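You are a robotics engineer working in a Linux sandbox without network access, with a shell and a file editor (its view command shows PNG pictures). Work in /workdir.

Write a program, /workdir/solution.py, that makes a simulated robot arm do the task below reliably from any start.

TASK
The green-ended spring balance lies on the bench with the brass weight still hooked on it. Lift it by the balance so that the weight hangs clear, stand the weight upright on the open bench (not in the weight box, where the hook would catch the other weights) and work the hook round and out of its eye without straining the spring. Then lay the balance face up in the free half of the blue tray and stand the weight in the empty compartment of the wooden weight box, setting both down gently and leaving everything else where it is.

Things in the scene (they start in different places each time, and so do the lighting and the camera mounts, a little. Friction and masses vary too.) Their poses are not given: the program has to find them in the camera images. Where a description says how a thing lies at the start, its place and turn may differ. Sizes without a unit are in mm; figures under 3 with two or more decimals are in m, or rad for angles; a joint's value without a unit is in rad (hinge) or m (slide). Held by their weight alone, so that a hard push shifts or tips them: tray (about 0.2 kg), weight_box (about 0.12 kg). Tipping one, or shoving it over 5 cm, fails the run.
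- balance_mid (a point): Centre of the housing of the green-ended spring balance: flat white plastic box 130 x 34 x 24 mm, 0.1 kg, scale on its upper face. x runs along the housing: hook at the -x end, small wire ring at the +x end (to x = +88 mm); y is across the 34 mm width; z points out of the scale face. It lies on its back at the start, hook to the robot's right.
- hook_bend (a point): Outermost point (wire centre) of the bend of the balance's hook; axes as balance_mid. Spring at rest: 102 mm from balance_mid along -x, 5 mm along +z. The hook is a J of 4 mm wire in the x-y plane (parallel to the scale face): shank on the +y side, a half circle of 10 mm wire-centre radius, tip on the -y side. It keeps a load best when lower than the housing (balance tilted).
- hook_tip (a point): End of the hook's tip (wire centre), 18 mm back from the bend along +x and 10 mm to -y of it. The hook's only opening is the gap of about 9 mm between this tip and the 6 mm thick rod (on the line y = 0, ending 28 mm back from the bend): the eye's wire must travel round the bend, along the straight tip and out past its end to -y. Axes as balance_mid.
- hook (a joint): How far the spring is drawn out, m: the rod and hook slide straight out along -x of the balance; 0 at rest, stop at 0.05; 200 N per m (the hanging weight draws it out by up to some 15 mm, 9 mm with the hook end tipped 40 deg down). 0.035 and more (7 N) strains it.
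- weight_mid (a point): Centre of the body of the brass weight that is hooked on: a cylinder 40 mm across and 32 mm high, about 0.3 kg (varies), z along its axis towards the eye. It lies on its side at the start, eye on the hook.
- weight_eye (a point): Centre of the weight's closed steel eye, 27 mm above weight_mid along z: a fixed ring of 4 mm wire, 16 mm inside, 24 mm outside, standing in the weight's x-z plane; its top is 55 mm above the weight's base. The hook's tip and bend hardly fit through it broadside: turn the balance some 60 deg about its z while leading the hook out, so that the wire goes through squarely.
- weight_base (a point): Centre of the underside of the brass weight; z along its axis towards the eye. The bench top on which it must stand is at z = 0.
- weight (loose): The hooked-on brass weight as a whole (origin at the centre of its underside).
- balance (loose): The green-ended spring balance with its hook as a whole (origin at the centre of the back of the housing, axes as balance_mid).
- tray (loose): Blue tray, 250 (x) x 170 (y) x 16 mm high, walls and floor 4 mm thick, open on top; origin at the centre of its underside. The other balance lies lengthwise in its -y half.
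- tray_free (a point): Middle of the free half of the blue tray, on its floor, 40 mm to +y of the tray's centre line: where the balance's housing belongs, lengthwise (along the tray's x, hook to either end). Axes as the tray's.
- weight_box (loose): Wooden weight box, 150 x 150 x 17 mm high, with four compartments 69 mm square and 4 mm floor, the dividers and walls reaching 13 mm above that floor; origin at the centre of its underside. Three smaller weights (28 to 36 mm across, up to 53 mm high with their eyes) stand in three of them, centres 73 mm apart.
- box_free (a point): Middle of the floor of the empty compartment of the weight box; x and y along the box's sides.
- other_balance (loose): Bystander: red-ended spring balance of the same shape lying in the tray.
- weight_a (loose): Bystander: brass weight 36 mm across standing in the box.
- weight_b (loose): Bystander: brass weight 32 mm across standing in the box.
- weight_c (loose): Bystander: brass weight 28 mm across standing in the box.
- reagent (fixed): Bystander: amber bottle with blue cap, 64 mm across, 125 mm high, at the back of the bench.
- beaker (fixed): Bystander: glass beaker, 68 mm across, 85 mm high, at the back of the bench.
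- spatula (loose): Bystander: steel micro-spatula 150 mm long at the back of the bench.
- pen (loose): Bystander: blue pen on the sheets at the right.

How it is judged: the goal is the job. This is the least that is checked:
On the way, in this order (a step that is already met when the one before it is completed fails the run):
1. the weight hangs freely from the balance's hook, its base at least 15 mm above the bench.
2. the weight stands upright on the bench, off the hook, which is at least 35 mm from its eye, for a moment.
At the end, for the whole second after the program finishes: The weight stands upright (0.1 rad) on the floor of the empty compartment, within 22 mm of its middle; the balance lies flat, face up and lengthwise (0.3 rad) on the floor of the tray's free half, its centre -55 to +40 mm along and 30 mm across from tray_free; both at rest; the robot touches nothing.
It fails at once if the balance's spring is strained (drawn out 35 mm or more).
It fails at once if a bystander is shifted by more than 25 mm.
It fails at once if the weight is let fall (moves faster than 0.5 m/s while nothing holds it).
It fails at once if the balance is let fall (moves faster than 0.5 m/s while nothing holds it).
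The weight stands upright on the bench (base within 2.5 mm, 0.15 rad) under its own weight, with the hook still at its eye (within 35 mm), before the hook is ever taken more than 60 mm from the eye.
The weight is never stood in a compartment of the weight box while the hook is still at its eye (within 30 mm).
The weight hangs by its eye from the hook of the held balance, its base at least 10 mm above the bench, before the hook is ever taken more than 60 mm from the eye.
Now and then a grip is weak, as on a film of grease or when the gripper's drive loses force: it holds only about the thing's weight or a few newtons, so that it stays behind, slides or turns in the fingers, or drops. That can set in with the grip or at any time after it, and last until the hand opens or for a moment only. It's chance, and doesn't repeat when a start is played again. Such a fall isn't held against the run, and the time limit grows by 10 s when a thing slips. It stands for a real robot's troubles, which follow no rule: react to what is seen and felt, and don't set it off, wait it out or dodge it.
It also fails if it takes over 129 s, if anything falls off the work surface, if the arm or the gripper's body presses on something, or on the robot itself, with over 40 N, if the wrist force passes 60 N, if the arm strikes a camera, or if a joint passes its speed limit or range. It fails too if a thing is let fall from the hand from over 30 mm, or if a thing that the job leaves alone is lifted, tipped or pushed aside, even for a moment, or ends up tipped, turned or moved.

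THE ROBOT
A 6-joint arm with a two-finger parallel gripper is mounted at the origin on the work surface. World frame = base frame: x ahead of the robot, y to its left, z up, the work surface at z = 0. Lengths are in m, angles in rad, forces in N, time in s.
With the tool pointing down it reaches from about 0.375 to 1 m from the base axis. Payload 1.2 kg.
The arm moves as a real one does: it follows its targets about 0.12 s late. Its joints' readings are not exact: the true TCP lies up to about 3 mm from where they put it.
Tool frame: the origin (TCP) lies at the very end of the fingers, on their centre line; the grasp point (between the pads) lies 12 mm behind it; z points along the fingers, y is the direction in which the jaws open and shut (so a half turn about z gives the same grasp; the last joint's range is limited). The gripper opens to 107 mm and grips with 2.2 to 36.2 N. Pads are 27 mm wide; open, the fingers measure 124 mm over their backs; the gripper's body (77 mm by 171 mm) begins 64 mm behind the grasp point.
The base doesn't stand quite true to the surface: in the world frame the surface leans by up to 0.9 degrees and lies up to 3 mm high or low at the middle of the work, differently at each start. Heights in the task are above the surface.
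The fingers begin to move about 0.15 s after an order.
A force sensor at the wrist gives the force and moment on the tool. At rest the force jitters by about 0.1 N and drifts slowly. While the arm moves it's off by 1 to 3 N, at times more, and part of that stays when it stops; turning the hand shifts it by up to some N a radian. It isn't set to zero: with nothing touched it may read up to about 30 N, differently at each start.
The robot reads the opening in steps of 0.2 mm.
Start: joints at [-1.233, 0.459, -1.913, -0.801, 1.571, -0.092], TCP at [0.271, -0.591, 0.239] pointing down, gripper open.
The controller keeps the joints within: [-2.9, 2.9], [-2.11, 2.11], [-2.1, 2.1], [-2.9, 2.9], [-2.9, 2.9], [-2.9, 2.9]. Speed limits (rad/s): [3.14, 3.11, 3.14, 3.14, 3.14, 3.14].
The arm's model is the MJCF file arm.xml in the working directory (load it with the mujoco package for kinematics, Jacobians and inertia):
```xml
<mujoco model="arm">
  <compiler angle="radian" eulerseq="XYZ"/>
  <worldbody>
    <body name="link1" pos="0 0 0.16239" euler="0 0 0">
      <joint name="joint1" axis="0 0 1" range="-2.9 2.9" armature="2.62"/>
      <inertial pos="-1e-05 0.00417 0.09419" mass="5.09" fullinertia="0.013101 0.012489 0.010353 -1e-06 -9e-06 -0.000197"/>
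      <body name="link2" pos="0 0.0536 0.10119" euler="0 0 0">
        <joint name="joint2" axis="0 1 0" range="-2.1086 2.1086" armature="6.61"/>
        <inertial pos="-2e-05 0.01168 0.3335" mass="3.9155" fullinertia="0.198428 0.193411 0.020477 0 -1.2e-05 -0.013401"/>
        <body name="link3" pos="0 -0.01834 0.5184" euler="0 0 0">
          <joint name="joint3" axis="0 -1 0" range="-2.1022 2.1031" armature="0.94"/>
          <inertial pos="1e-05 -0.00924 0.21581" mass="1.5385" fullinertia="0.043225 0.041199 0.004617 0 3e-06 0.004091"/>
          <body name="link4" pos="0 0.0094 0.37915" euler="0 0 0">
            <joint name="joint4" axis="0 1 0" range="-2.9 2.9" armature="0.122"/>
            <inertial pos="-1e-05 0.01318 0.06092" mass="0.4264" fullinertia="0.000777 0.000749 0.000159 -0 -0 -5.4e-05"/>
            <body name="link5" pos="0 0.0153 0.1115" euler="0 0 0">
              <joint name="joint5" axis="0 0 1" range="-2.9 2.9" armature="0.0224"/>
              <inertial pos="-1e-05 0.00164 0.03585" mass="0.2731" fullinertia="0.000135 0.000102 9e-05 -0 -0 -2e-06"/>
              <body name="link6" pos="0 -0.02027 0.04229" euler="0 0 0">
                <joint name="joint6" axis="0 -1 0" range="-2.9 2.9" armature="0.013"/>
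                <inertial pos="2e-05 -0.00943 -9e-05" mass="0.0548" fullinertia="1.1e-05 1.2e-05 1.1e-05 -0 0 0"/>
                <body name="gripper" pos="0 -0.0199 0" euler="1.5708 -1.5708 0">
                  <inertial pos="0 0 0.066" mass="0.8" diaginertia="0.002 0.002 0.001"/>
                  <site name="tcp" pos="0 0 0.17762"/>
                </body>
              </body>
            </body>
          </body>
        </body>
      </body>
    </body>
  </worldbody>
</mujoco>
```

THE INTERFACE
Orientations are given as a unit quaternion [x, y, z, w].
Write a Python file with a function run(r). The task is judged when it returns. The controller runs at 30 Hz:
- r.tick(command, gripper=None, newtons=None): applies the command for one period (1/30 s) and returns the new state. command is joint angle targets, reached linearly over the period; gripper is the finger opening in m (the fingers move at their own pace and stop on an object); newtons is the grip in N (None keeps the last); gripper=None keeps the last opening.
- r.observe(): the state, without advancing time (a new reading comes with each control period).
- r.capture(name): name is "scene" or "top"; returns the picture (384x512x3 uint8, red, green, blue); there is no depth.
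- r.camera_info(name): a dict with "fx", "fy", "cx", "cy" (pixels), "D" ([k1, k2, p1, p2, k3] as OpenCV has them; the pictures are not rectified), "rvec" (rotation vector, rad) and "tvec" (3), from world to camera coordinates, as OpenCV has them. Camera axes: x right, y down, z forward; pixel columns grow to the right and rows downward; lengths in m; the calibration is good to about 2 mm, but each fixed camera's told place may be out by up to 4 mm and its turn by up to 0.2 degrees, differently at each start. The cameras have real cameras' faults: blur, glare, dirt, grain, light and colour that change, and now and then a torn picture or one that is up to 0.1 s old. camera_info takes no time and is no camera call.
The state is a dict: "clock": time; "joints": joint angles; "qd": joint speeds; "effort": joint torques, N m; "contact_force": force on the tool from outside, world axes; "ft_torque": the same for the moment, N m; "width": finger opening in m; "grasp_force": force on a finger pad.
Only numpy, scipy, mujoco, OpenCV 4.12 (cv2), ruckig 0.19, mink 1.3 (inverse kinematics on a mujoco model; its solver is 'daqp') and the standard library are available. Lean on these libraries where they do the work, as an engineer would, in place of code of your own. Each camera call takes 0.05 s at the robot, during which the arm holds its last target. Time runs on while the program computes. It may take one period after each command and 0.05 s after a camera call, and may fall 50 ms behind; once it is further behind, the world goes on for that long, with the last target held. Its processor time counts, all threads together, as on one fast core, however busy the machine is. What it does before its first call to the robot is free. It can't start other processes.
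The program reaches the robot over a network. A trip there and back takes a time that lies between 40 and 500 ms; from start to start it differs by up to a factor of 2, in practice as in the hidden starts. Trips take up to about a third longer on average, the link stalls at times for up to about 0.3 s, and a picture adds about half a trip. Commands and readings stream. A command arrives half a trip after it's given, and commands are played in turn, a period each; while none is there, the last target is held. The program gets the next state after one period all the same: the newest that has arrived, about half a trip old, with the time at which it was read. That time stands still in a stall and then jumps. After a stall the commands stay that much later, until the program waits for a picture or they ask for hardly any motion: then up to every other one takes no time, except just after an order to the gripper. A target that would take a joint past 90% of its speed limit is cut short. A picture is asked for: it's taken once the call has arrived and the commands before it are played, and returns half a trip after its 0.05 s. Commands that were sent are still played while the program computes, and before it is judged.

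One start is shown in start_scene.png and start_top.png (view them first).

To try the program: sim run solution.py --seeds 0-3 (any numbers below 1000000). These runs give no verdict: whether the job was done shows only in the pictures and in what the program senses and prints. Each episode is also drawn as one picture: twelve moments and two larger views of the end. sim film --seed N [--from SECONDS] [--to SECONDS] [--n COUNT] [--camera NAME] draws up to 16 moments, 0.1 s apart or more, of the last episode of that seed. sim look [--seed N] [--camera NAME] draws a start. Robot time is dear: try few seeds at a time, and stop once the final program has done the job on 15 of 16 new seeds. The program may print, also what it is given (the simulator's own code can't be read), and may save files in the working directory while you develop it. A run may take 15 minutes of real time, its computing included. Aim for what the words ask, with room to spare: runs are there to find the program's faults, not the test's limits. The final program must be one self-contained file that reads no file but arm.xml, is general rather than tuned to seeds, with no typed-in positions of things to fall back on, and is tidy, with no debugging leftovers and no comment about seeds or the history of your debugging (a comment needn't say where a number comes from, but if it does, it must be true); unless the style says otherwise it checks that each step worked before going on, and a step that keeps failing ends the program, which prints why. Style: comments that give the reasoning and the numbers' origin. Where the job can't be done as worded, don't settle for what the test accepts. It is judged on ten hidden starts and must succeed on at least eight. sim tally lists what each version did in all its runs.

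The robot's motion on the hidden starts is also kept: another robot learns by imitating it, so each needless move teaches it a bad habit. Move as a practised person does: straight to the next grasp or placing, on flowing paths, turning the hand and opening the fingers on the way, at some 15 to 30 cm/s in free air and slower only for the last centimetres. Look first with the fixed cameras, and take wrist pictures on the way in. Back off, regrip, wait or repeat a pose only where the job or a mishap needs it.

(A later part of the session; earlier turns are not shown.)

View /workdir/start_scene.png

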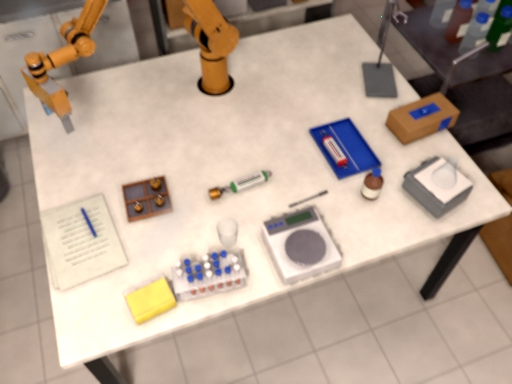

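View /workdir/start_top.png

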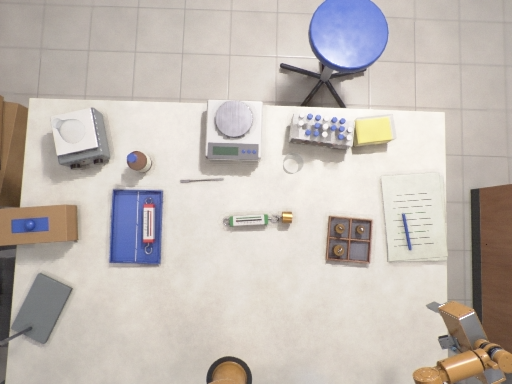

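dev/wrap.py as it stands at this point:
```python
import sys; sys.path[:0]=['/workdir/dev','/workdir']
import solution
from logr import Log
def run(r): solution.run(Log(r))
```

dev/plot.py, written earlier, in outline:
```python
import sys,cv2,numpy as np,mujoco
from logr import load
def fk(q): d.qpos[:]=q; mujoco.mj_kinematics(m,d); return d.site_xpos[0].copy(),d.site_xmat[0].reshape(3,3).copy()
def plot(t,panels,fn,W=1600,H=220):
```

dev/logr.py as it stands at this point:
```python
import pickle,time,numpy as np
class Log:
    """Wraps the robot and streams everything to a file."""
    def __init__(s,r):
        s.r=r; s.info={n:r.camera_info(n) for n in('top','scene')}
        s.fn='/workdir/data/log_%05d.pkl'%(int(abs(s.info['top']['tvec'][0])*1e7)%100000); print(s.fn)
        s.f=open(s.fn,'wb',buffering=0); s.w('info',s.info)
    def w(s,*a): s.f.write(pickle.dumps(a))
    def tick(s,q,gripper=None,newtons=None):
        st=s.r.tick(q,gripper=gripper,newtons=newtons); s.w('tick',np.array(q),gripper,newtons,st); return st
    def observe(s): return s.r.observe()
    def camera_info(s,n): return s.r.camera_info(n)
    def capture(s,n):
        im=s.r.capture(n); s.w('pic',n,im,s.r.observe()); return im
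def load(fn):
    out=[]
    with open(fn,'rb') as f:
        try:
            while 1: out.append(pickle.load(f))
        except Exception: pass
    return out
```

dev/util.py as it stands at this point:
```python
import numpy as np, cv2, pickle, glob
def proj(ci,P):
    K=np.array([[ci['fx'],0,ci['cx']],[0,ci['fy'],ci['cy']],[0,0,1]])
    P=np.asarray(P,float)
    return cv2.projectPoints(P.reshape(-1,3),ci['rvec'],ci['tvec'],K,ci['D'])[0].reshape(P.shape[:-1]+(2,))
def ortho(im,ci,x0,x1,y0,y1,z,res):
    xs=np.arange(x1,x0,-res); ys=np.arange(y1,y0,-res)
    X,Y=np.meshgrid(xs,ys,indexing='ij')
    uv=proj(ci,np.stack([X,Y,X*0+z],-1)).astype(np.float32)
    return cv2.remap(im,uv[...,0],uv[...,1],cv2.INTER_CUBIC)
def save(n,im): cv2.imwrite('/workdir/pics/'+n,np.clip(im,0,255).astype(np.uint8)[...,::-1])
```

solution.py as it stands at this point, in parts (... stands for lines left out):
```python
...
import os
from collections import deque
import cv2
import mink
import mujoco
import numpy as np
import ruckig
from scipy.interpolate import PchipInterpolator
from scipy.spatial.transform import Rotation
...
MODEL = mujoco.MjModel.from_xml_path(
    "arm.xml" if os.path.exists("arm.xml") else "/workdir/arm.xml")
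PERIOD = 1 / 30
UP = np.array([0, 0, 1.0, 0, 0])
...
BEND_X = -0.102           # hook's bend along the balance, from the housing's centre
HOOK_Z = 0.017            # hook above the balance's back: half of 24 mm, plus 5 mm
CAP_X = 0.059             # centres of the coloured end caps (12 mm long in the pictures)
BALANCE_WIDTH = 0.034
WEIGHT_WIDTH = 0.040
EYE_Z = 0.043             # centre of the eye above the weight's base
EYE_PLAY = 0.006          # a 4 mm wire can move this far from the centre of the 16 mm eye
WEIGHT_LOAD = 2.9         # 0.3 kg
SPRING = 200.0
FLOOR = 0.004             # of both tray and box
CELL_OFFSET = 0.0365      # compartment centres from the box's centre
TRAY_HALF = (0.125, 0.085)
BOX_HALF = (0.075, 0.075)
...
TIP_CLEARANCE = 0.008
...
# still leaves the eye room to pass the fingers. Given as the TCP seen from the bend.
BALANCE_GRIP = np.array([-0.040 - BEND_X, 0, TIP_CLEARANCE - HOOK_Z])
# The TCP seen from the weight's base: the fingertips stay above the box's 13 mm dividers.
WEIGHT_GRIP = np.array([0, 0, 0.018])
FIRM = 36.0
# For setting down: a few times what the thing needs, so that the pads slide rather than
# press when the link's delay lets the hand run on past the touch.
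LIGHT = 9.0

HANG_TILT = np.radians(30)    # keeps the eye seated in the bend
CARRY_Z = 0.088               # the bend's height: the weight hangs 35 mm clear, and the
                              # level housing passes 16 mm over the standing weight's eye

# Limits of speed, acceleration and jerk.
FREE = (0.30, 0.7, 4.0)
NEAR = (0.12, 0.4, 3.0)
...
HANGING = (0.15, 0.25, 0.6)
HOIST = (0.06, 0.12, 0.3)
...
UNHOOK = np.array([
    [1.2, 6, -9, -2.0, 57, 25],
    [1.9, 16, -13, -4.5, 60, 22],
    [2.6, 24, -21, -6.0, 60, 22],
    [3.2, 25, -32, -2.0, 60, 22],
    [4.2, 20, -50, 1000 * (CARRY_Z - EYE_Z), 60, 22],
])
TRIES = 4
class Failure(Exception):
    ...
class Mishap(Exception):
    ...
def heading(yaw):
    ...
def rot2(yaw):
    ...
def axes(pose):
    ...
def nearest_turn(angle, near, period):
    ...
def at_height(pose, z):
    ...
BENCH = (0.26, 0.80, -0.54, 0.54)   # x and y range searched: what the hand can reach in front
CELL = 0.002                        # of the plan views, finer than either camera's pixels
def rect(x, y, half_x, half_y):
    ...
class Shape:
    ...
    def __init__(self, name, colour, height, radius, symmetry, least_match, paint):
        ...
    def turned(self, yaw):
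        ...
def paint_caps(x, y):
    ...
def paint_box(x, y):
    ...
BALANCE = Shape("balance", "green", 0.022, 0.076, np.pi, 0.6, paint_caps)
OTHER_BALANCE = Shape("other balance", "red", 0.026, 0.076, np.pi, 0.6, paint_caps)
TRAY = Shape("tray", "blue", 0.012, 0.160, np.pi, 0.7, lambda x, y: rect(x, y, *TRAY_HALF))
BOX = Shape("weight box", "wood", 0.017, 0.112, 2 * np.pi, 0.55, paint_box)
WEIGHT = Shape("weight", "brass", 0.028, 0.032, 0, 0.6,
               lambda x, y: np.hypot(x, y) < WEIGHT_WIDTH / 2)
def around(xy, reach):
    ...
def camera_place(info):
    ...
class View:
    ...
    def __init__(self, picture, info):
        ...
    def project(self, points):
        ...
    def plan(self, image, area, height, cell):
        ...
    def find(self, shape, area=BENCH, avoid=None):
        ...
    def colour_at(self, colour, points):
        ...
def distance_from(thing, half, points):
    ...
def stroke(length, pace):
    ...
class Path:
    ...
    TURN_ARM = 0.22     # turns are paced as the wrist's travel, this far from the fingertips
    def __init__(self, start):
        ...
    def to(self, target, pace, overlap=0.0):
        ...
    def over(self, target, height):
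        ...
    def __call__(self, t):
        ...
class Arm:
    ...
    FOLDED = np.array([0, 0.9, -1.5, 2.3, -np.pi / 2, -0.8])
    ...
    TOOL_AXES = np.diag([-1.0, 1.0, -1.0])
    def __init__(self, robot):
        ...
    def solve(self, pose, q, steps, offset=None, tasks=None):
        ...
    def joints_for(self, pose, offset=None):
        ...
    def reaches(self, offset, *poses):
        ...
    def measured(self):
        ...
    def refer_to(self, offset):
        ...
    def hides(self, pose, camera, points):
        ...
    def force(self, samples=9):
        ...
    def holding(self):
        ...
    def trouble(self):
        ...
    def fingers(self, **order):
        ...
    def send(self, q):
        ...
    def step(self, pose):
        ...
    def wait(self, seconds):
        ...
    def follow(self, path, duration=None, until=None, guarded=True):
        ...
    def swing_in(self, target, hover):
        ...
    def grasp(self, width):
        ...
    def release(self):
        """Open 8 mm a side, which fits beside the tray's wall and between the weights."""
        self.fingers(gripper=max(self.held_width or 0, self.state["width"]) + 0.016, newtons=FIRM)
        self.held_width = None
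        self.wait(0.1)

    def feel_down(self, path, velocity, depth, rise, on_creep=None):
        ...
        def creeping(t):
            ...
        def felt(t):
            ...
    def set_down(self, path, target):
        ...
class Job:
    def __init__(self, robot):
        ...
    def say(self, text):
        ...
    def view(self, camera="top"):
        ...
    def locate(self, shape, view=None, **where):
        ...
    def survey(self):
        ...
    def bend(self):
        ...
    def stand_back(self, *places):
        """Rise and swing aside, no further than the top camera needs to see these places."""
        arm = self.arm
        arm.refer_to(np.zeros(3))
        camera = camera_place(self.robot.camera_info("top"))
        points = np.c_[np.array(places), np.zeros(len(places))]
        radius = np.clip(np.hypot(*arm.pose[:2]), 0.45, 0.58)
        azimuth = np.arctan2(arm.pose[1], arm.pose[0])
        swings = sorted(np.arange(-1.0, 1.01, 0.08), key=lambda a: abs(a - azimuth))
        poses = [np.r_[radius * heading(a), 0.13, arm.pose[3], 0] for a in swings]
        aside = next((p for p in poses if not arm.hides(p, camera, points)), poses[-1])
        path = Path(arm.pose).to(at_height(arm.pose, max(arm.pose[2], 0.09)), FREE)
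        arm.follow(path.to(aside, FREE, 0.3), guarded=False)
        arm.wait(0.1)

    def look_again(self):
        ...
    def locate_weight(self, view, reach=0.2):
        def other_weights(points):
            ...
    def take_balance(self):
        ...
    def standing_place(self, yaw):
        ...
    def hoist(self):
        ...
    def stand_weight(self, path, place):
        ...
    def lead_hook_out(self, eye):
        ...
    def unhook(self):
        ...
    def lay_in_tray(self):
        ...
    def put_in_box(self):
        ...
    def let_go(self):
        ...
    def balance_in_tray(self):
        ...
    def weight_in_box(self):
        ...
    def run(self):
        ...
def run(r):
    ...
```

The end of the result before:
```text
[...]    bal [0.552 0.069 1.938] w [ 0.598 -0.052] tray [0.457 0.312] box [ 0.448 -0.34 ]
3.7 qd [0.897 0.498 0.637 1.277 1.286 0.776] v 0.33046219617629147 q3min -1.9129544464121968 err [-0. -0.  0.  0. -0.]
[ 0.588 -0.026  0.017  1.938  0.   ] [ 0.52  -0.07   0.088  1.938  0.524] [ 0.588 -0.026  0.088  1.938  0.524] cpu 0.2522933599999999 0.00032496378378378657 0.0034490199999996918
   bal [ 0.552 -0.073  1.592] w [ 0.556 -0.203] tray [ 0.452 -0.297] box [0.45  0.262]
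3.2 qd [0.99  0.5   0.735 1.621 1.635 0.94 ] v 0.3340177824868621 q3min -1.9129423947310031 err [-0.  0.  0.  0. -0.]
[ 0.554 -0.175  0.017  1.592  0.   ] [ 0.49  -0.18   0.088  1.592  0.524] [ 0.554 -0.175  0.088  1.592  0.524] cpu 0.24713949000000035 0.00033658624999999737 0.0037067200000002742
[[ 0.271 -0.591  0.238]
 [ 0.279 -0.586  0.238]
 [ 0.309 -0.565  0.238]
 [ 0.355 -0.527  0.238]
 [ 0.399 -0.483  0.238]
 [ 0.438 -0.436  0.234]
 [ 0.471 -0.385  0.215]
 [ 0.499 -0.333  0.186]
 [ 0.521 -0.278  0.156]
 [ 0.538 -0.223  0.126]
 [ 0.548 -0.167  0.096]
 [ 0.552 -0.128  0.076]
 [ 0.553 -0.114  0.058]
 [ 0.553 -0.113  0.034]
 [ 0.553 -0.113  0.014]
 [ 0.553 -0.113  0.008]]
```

```bash
cd /workdir; rm data/log_*; sim run dev/wrap.py --seeds 4-7 | grep -v match
```

```text
seed 4: ran (31.74 s, 0.25 s of it while the program computed)
  peaks (forces smoothed over 0.04 s; joint_speed as a share of its limit): {'wrist_N': 19.7, 'joint_speed': 0.48}
  printed:
    /workdir/data/log_13842.pkl
       bal [0.399 0.133 1.883] w [0.438 0.008] tray [0.539 0.334] box [ 0.518 -0.182]
       eye [432.4 -37.4  43.7] now [-0.1  0.2  1.7]
       load after -0.23 abs [-0.4  0.2 -0.9]
     15.9 s: the weight stands on the bench, off the hook
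       touch -1.3
       moved [-3.5 -2.7]
       in box [-0.0026  0.1679]
       touch -0.2
       in tray 0.0068 -0.003 -0.011
       in box [-0.0028 -0.0004]
     29.8 s: done: the balance is in the tray and the weight in the box
seed 5: ran (31.36 s, 0.3 s of it while the program computed)
  peaks (forces smoothed over 0.04 s; joint_speed as a share of its limit): {'wrist_N': 14.06, 'joint_speed': 0.42}
  printed:
    /workdir/data/log_98728.pkl
       bal [0.519 0.11  2.311] w [0.607 0.012] tray [ 0.569 -0.313] box [0.522 0.456]
       eye [575.1  44.4  44.2] now [-0.1  0.1  1.5]
       load after -0.02 abs [-0.  -0.2 -0.9]
     15.2 s: the weight stands on the bench, off the hook
       touch -4.3
       moved [-0.4 -0.2]
       in box [-0.0043 -0.4148]
       touch 5.6
       in tray 0.0058 0.0015 -0.002
       in box [0.0048 0.0075]
     29.5 s: done: the balance is in the tray and the weight in the box
seed 6: ran (31.18 s, 0.24 s of it while the program computed)
  peaks (forces smoothed over 0.04 s; joint_speed as a share of its limit): {'wrist_N': 20.38, 'joint_speed': 0.43}
  printed:
    /workdir/data/log_17415.pkl
       bal [0.552 0.07  1.946] w [ 0.597 -0.052] tray [0.457 0.312] box [ 0.448 -0.34 ]
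       eye [522.5 -76.3  45.8] now [-0.2  0.4  2.2]
       load after -0.09 abs [ 0.3  0.1 -0.9]
     15.6 s: the weight stands on the bench, off the hook
       touch 3.1
       moved [-1.8 -3.7]
       in box [0.261  0.0692]
       touch 0.3
       in tray 0.0062 -0.0017 0.009
       in box [-0.0049 -0.0013]
     29.4 s: done: the balance is in the tray and the weight in the box
seed 7: ran (31.76 s, 0.29 s of it while the program computed)
  peaks (forces smoothed over 0.04 s; joint_speed as a share of its limit): {'wrist_N': 22.34, 'joint_speed': 0.52}
  printed:
    /workdir/data/log_59519.pkl
       bal [ 0.552 -0.073  1.593] w [ 0.556 -0.203] tray [ 0.452 -0.297] box [0.45  0.262]
       eye [ 490.2 -188.1   43. ] now [ 0.  -0.5  0.3]
       load after -0.16 abs [-0.4 -0.2 -1. ]
     15.9 s: the weight stands on the bench, off the hook
       touch -2.5
       moved [-1.3 -0.2]
       in box [-0.2717  0.3611]
       touch 5.4
       in tray 0.0087 -0.0012 0.006
       in box [0.0017 0.0017]
     29.5 s: done: the balance is in the tray and the weight in the box
seed 4 drawn, picture: /workdir/pics/film_18_4.png
seed 5 drawn, picture: /workdir/pics/film_18_5.png
seed 6 drawn, picture: /workdir/pics/film_18_6.png
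seed 7 drawn, picture: /workdir/pics/film_18_7.png
4 run
```

View /workdir/pics/film_18_5.png

```bash
cd /workdir/dev; python plot.py ../data/log_59519.pkl
```

View /workdir/pics/a.png

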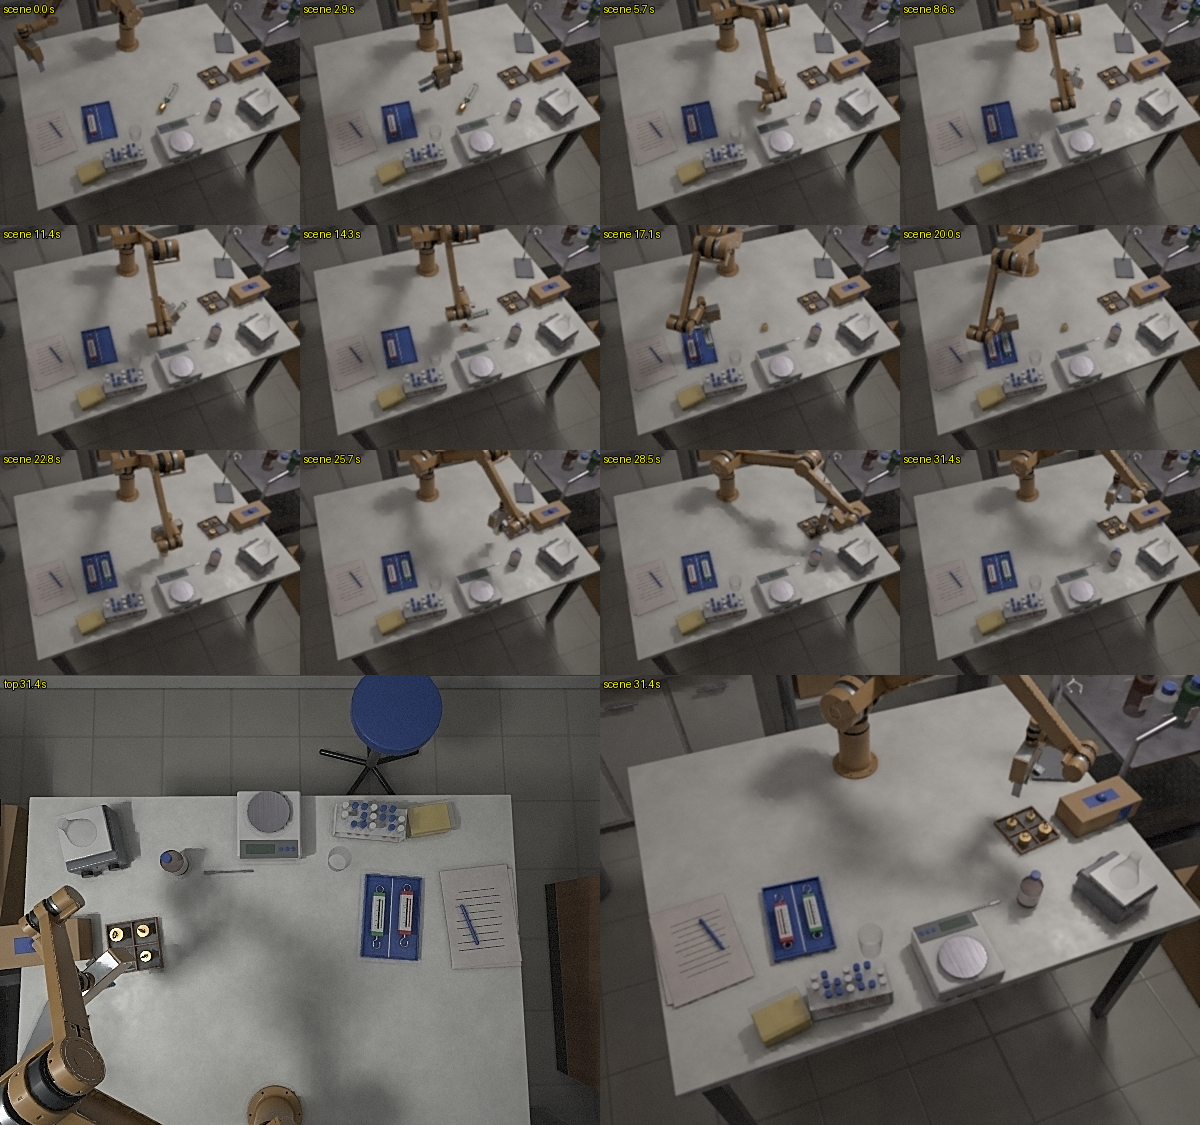

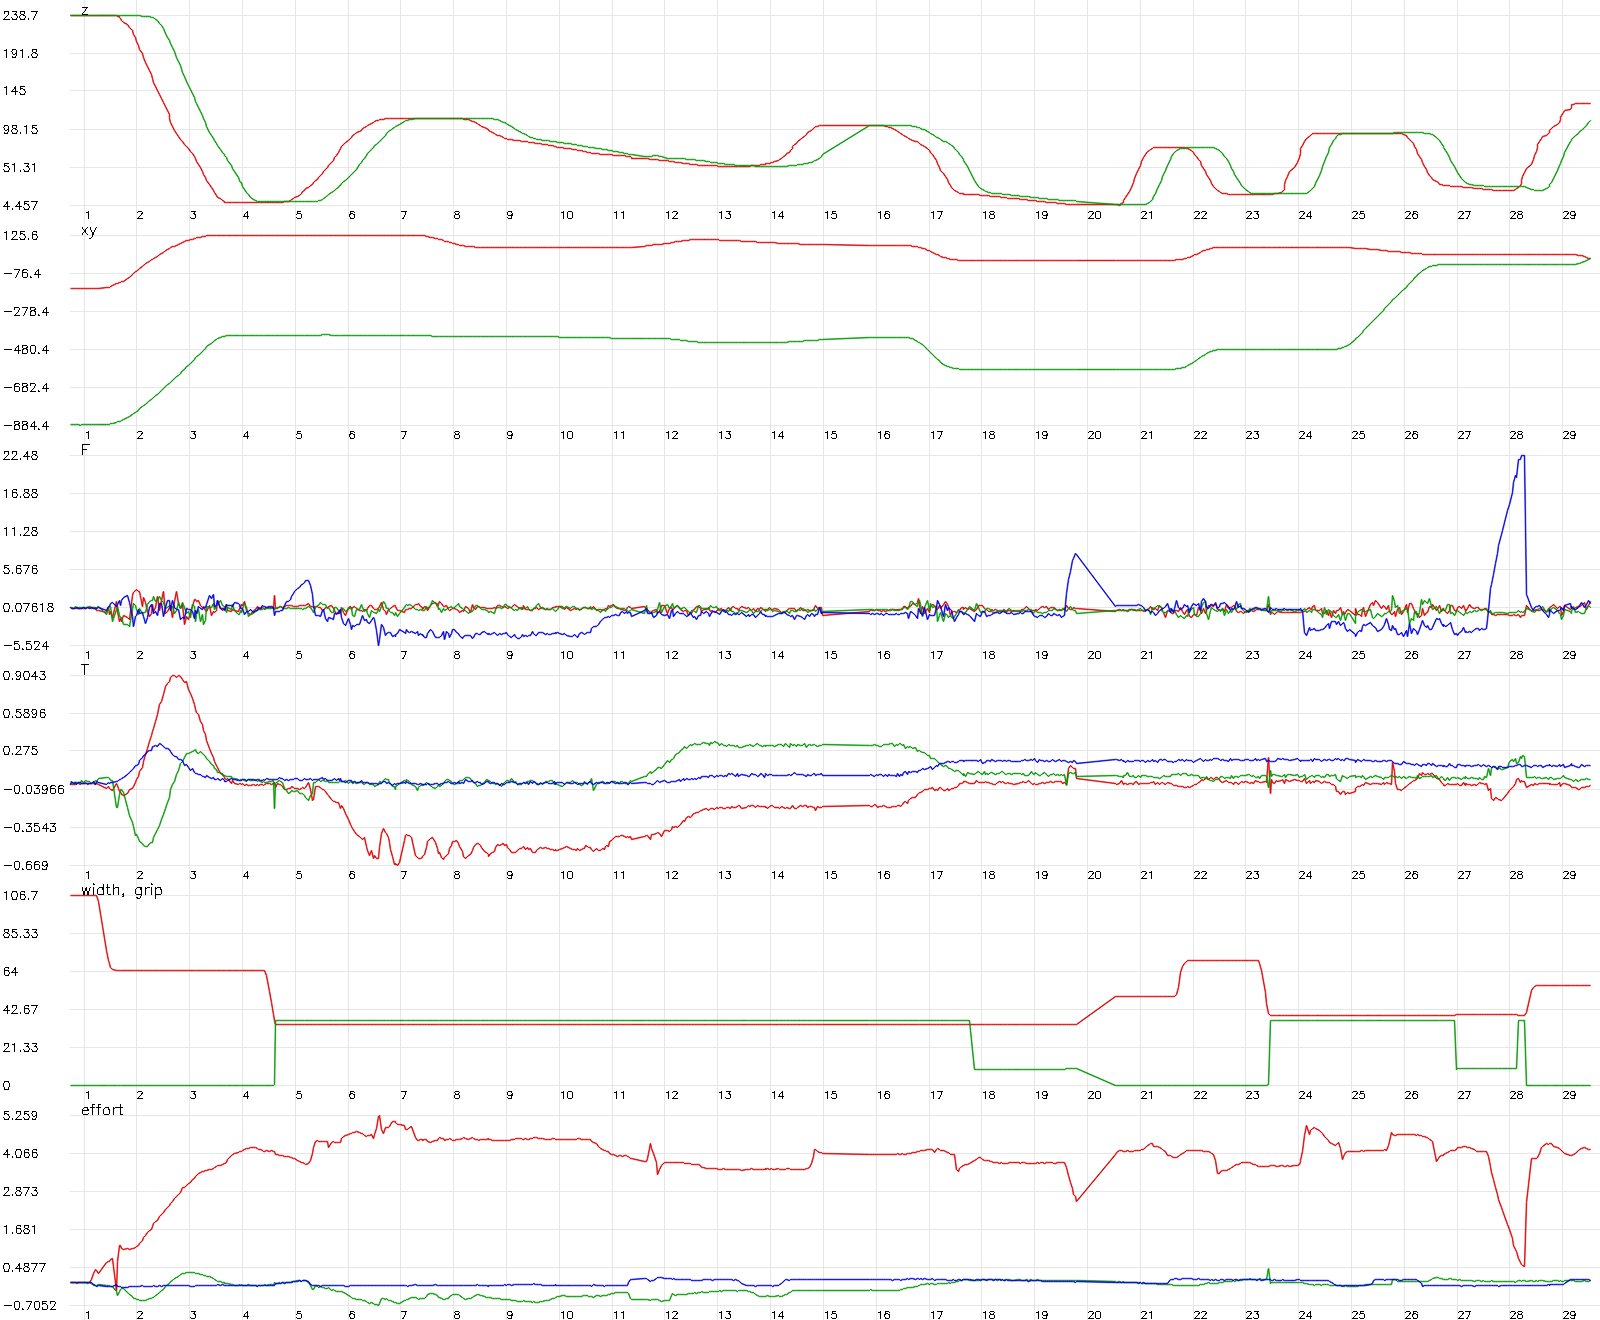

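```bash
cd /workdir; python - <<'E'
s=open('solution.py').read()
s=s.replace("+ 0.016, newtons=FIRM)","+ 0.016)").replace("LIGHT = 9.0","LIGHT = 5.0")
s=s.replace('''        radius = np.clip(np.hypot(*arm.pose[:2]), 0.45, 0.58)
        azimuth = np.arctan2(arm.pose[1], arm.pose[0])
        swings = sorted(np.arange(-1.0, 1.01, 0.08), key=lambda a: abs(a - azimuth))
        poses = [np.r_[radius * heading(a), 0.13, arm.pose[3], 0] for a in swings]
        aside = next((p for p in poses if not arm.hides(p, camera, points)), poses[-1])
''','''        poses = [np.r_[radius * heading(azimuth), 0.12, arm.pose[3], 0]
                 for radius in (0.40, 0.48, 0.56) for azimuth in np.linspace(-0.8, 0.8, 17)]
        poses.sort(key=lambda pose: np.linalg.norm(pose[:2] - arm.pose[:2]))
        aside = next((p for p in poses if not arm.hides(p, camera, points)), poses[-1])
''')
open('solution.py','w').write(s)
E
sim run dev/wrap.py --seeds 8-15 | grep -v -e match -e drawn
```

```text
seed 8: ran (35.81 s, 0.31 s of it while the program computed)
  peaks (forces smoothed over 0.04 s; joint_speed as a share of its limit): {'wrist_N': 9.35, 'joint_speed': 0.43}
  printed:
    /workdir/data/log_35628.pkl
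       bal [0.515 0.074 1.736] w [ 0.538 -0.053] tray [0.528 0.3  ] box [ 0.431 -0.328]
       eye [501.3 -88.1  42.8] now [-0.1  0.5  2.3]
       load after 0.12 abs [ 0.1  0.4 -1.6]
     15.7 s: the weight stands on the bench, off the hook
       touch 0.3
       moved [ 0.2 -0.1]
       in box [0.2485 0.029 ]
     24.7 s: the thing has left the fingers
       in tray 0.0113 -0.0024 -0.0
       in box [0.2459 0.0287]
       touch 7.3
       in tray 0.0112 -0.0025 0.001
       in box [-0.0039  0.0015]
     34.1 s: done: the balance is in the tray and the weight in the box
seed 9: ran (30.42 s, 0.24 s of it while the program computed)
  peaks (forces smoothed over 0.04 s; joint_speed as a share of its limit): {'wrist_N': 9.84, 'joint_speed': 0.4}
  printed:
    /workdir/data/log_91558.pkl
       bal [0.473 0.112 2.399] w [0.57  0.024] tray [ 0.617 -0.268] box [0.538 0.335]
       eye [556.   24.5  43.1] now [-0.3  0.2  2. ]
       load after 0.05 abs [-0.2  0.  -1.3]
     15.1 s: the weight stands on the bench, off the hook
       touch 1.6
       moved [2.5 3.2]
       in box [-0.0993  0.2918]
       touch -1.2
       in tray 0.0165 0.0015 0.005
       in box [-0.0036  0.0016]
     28.6 s: done: the balance is in the tray and the weight in the box
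seed 10: ran (30.42 s, 0.25 s of it while the program computed)
  peaks (forces smoothed over 0.04 s; joint_speed as a share of its limit): {'wrist_N': 9.76, 'joint_speed': 0.43}
  printed:
    /workdir/data/log_14182.pkl
       bal [0.558 0.127 2.049] w [0.618 0.012] tray [0.511 0.455] box [ 0.573 -0.301]
       eye [543.6  33.1  43.9] now [-0.3  0.6  2.6]
       load after 0.33 abs [ 0.5  0.2 -1.1]
     15.5 s: the weight stands on the bench, off the hook
       touch 3.6
       moved [-0.2 -1. ]
       in box [ 0.1861 -0.2782]
       touch 7.3
       in tray 0.0114 0.0021 -0.003
       in box [0.     0.0018]
     28.6 s: done: the balance is in the tray and the weight in the box
seed 11: ran (33.02 s, 0.3 s of it while the program computed)
  peaks (forces smoothed over 0.04 s; joint_speed as a share of its limit): {'wrist_N': 9.41, 'joint_speed': 0.53}
  printed:
    /workdir/data/log_63934.pkl
       bal [ 0.587 -0.09   1.543] w [ 0.583 -0.22 ] tray [0.438 0.434] box [ 0.427 -0.189]
       eye [489.7 -88.5  42.2] now [0.  0.2 1.8]
       load after -0.16 abs [-0.2  0.1 -1.2]
     16.1 s: the weight stands on the bench, off the hook
       touch -3.3
       moved [-3.9  0.5]
       in box [0.0942 0.0694]
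       touch 0.4
       in tray 0.0053 -0.0057 0.008
       in box [-0.0029 -0.0021]
     31.1 s: done: the balance is in the tray and the weight in the box
seed 12: ran (31.32 s, 0.24 s of it while the program computed)
  peaks (forces smoothed over 0.04 s; joint_speed as a share of its limit): {'wrist_N': 11.11, 'joint_speed': 0.42}
  printed:
    /workdir/data/log_33934.pkl
       bal [0.474 0.149 2.238] w [0.552 0.046] tray [ 0.568 -0.327] box [0.553 0.396]
       eye [554.6   4.2  44.5] now [-0.5  0.6  2.8]
       load after 0.09 abs [ 0.1  0.2 -1.1]
     15.5 s: the weight stands on the bench, off the hook
       touch 4.1
       moved [1.1 1.2]
       in box [-0.1369 -0.3663]
       touch -2.6
       in tray 0.008 0.0019 -0.001
       in box [ 0.0022 -0.0002]
     29.6 s: done: the balance is in the tray and the weight in the box
seed 13: ran (29.57 s, 0.23 s of it while the program computed)
  peaks (forces smoothed over 0.04 s; joint_speed as a share of its limit): {'wrist_N': 11.13, 'joint_speed': 0.51}
  printed:
    /workdir/data/log_43574.pkl
       bal [ 0.533 -0.06   2.093] w [ 0.6   -0.174] tray [ 0.567 -0.359] box [0.579 0.277]
       eye [ 543.7 -146.4   44.5] now [-0.3  0.4  2.2]
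       load after 0.66 abs [ 0.6  0.3 -1.9]
     14.6 s: the weight stands on the bench, off the hook
       touch -0.4
       moved [2.6 1.3]
       in box [-0.0374 -0.422 ]
       touch 7.1
       in tray 0.01 0.0012 0.004
       in box [0.0012 0.0033]
     27.6 s: done: the balance is in the tray and the weight in the box
seed 14: ran (36.18 s, 0.31 s of it while the program computed)
  peaks (forces smoothed over 0.04 s; joint_speed as a share of its limit): {'wrist_N': 10.03, 'joint_speed': 0.44}
  printed:
    /workdir/data/log_31507.pkl
       bal [0.603 0.041 1.689] w [ 0.618 -0.087] tray [0.552 0.382] box [ 0.448 -0.34 ]
       eye [500.8 -66.9  45.4] now [ 0.1 -0.6  0.2]
       load after -0.26 abs [-0.2  0.2 -0.8]
     16.3 s: the weight stands on the bench, off the hook
       touch None
     21.8 s: nothing was felt under the thing
       in tray 0.0016 -0.0048 0.017
       in box [ 0.1331 -0.2443]
       touch 1.4
       in tray 0.0015 -0.005 0.018
       in box [-0.0002  0.0004]
     34.0 s: done: the balance is in the tray and the weight in the box
seed 15: ran (32.75 s, 0.24 s of it while the program computed)
  peaks (forces smoothed over 0.04 s; joint_speed as a share of its limit): {'wrist_N': 11.13, 'joint_speed': 0.47}
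  printed:
    /workdir/data/log_70396.pkl
       bal [ 0.551 -0.014  1.737] w [ 0.575 -0.14 ] tray [0.518 0.453] box [ 0.47  -0.333]
       eye [ 501.3 -117.7   43.8] now [ 0.2 -1.3 -1.3]
       load after -0.24 abs [ 0.3 -0.  -0.9]
     16.1 s: the weight stands on the bench, off the hook
       touch 6.3
       moved [-0.8  2.3]
       in box [0.2058 0.0758]
       touch 0.6
       in tray 0.0049 0.0028 0.0
       in box [ 0.0014 -0.0003]
     30.6 s: done: the balance is in the tray and the weight in the box
8 run
```

```bash
cd /workdir/dev; cat > p3.py <<'E'
from plot import *
ims=[]
for a in sys.argv[1:]:
    fn,t0,t1=a.split(':'); S=series(f'../data/log_{fn}.pkl'); t=S['clock']; m=(t>float(t0))&(t<float(t1)); F=S['contact_force']-S['contact_force'][0]
    plot(t[m],[(fn+' z',np.minimum(np.c_[S['cmd'][m,2],S['p'][m,2]]*1e3,120)),('F',F[m]),('w,grip',np.c_[S['width']*1e3,S['grasp_force']][m])],'p.png',H=150); ims.append(cv2.imread('../pics/p.png'))
cv2.imwrite('../pics/a.png',np.vstack(ims))
E
python p3.py 35628:21:34 31507:15:24 14182:20:29 43574:12:28
```

View /workdir/pics/a.png

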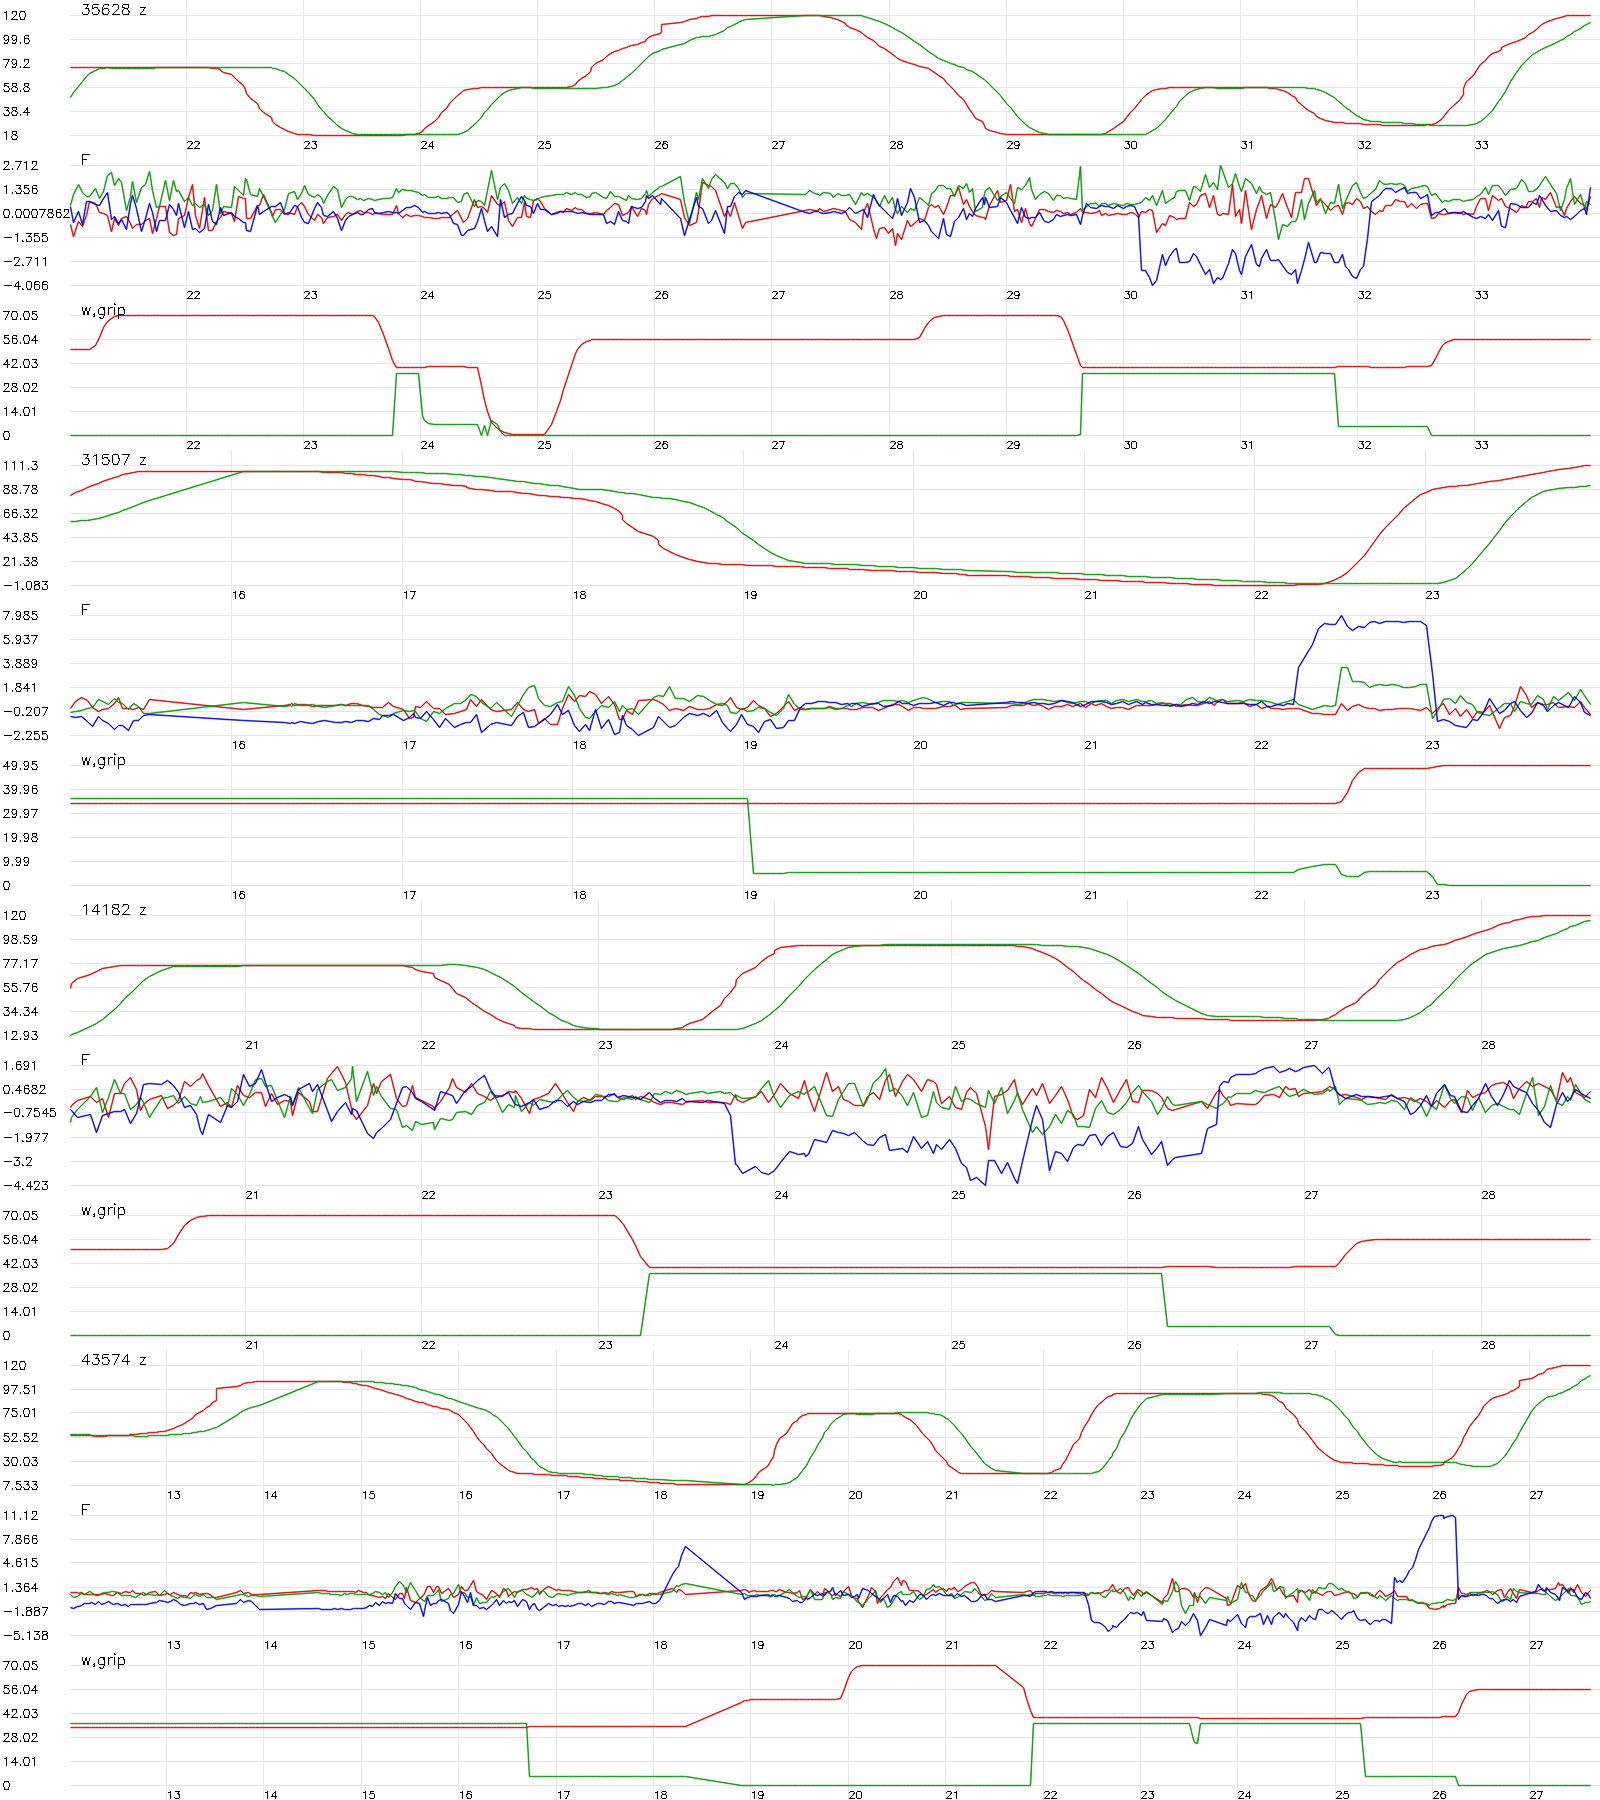

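```bash
cd /workdir/dev; cat > capchk.py <<'E'
import sys; sys.path[:0]=['/workdir']
import solution as S, glob, numpy as np, cv2
from logr import load
from plot import fk,series
from util import save
np.set_printoptions(precision=2,suppress=True,linewidth=200)
ims=[]
for f in sorted(glob.glob('../data/log_*')):
    L=load(f); info=L[0][1]; q=None
    Sx=series(f); i0=np.argmax(Sx['grasp_force']>1); F=Sx['contact_force'][:,2]-np.median(Sx['contact_force'][i0-9:i0,2]); i1=i0+np.argmax(Sx['p'][i0:,2]>.1)
    for e in L[1:]:
        if e[0]=='tick': q=e[1]
        elif e[1]=='scene':
            v=S.View(e[2],info['scene']); p,R=fk(q); H=R@S.Arm.TOOL_AXES
            cap=p+H@[.099,0,.010]
            g=np.arange(-.03,.031,.001); X,Y=np.meshgrid(g,g); Rc=cv2.Rodrigues(info['scene']['rvec'])[0]
            P=cap+X.reshape(-1,1)*Rc[0]+Y.reshape(-1,1)*Rc[1]; c=v.colour_at('green',P); k=c.argmax()
            print(f[-9:-4],'peak',round(c.max(),2),'at',X.ravel()[k].round(3),Y.ravel()[k].round(3),'hang',np.median(F[i1:i1+9]).round(2),np.median(F[i1+9:i1+30]).round(2))
            u,w=v.project(cap[None])[0]; im=cv2.getRectSubPix(e[2],(81,81),(float(u),float(w))); im=cv2.resize(im,None,fx=4,fy=4,interpolation=cv2.INTER_CUBIC); cv2.circle(im,(162,162),14,(255,0,0)); ims.append(im); break
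ims=ims[:12]; save('a.png',np.vstack([np.hstack(ims[i:i+4]) for i in(0,4,8)]))
E
python capchk.py
```

View /workdir/pics/a.png

```text
13842 peak 0.18 at -0.006 -0.005 hang -3.49 -3.73
14182 peak 0.24 at 0.004 0.0 hang -3.52 -3.44
17415 peak 0.21 at -0.004 0.0 hang -3.72 -3.95
31507 peak 0.36 at -0.004 0.011 hang -3.82 -4.0
33934 peak 0.2 at 0.0 0.011 hang -3.55 -3.92
35628 peak 0.2 at -0.003 0.013 hang -4.06 -4.17
43574 peak 0.24 at 0.0 -0.001 hang -3.95 -4.33
59519 peak 0.36 at -0.001 0.005 hang -3.89 -4.1
63934 peak 0.16 at -0.004 -0.001 hang -4.57 -4.45
70396 peak 0.28 at -0.004 0.009 hang -3.71 -3.54
91558 peak 0.3 at 0.003 -0.007 hang -4.56 -4.48
98728 peak 0.31 at -0.005 -0.001 hang -3.54 -3.68
```

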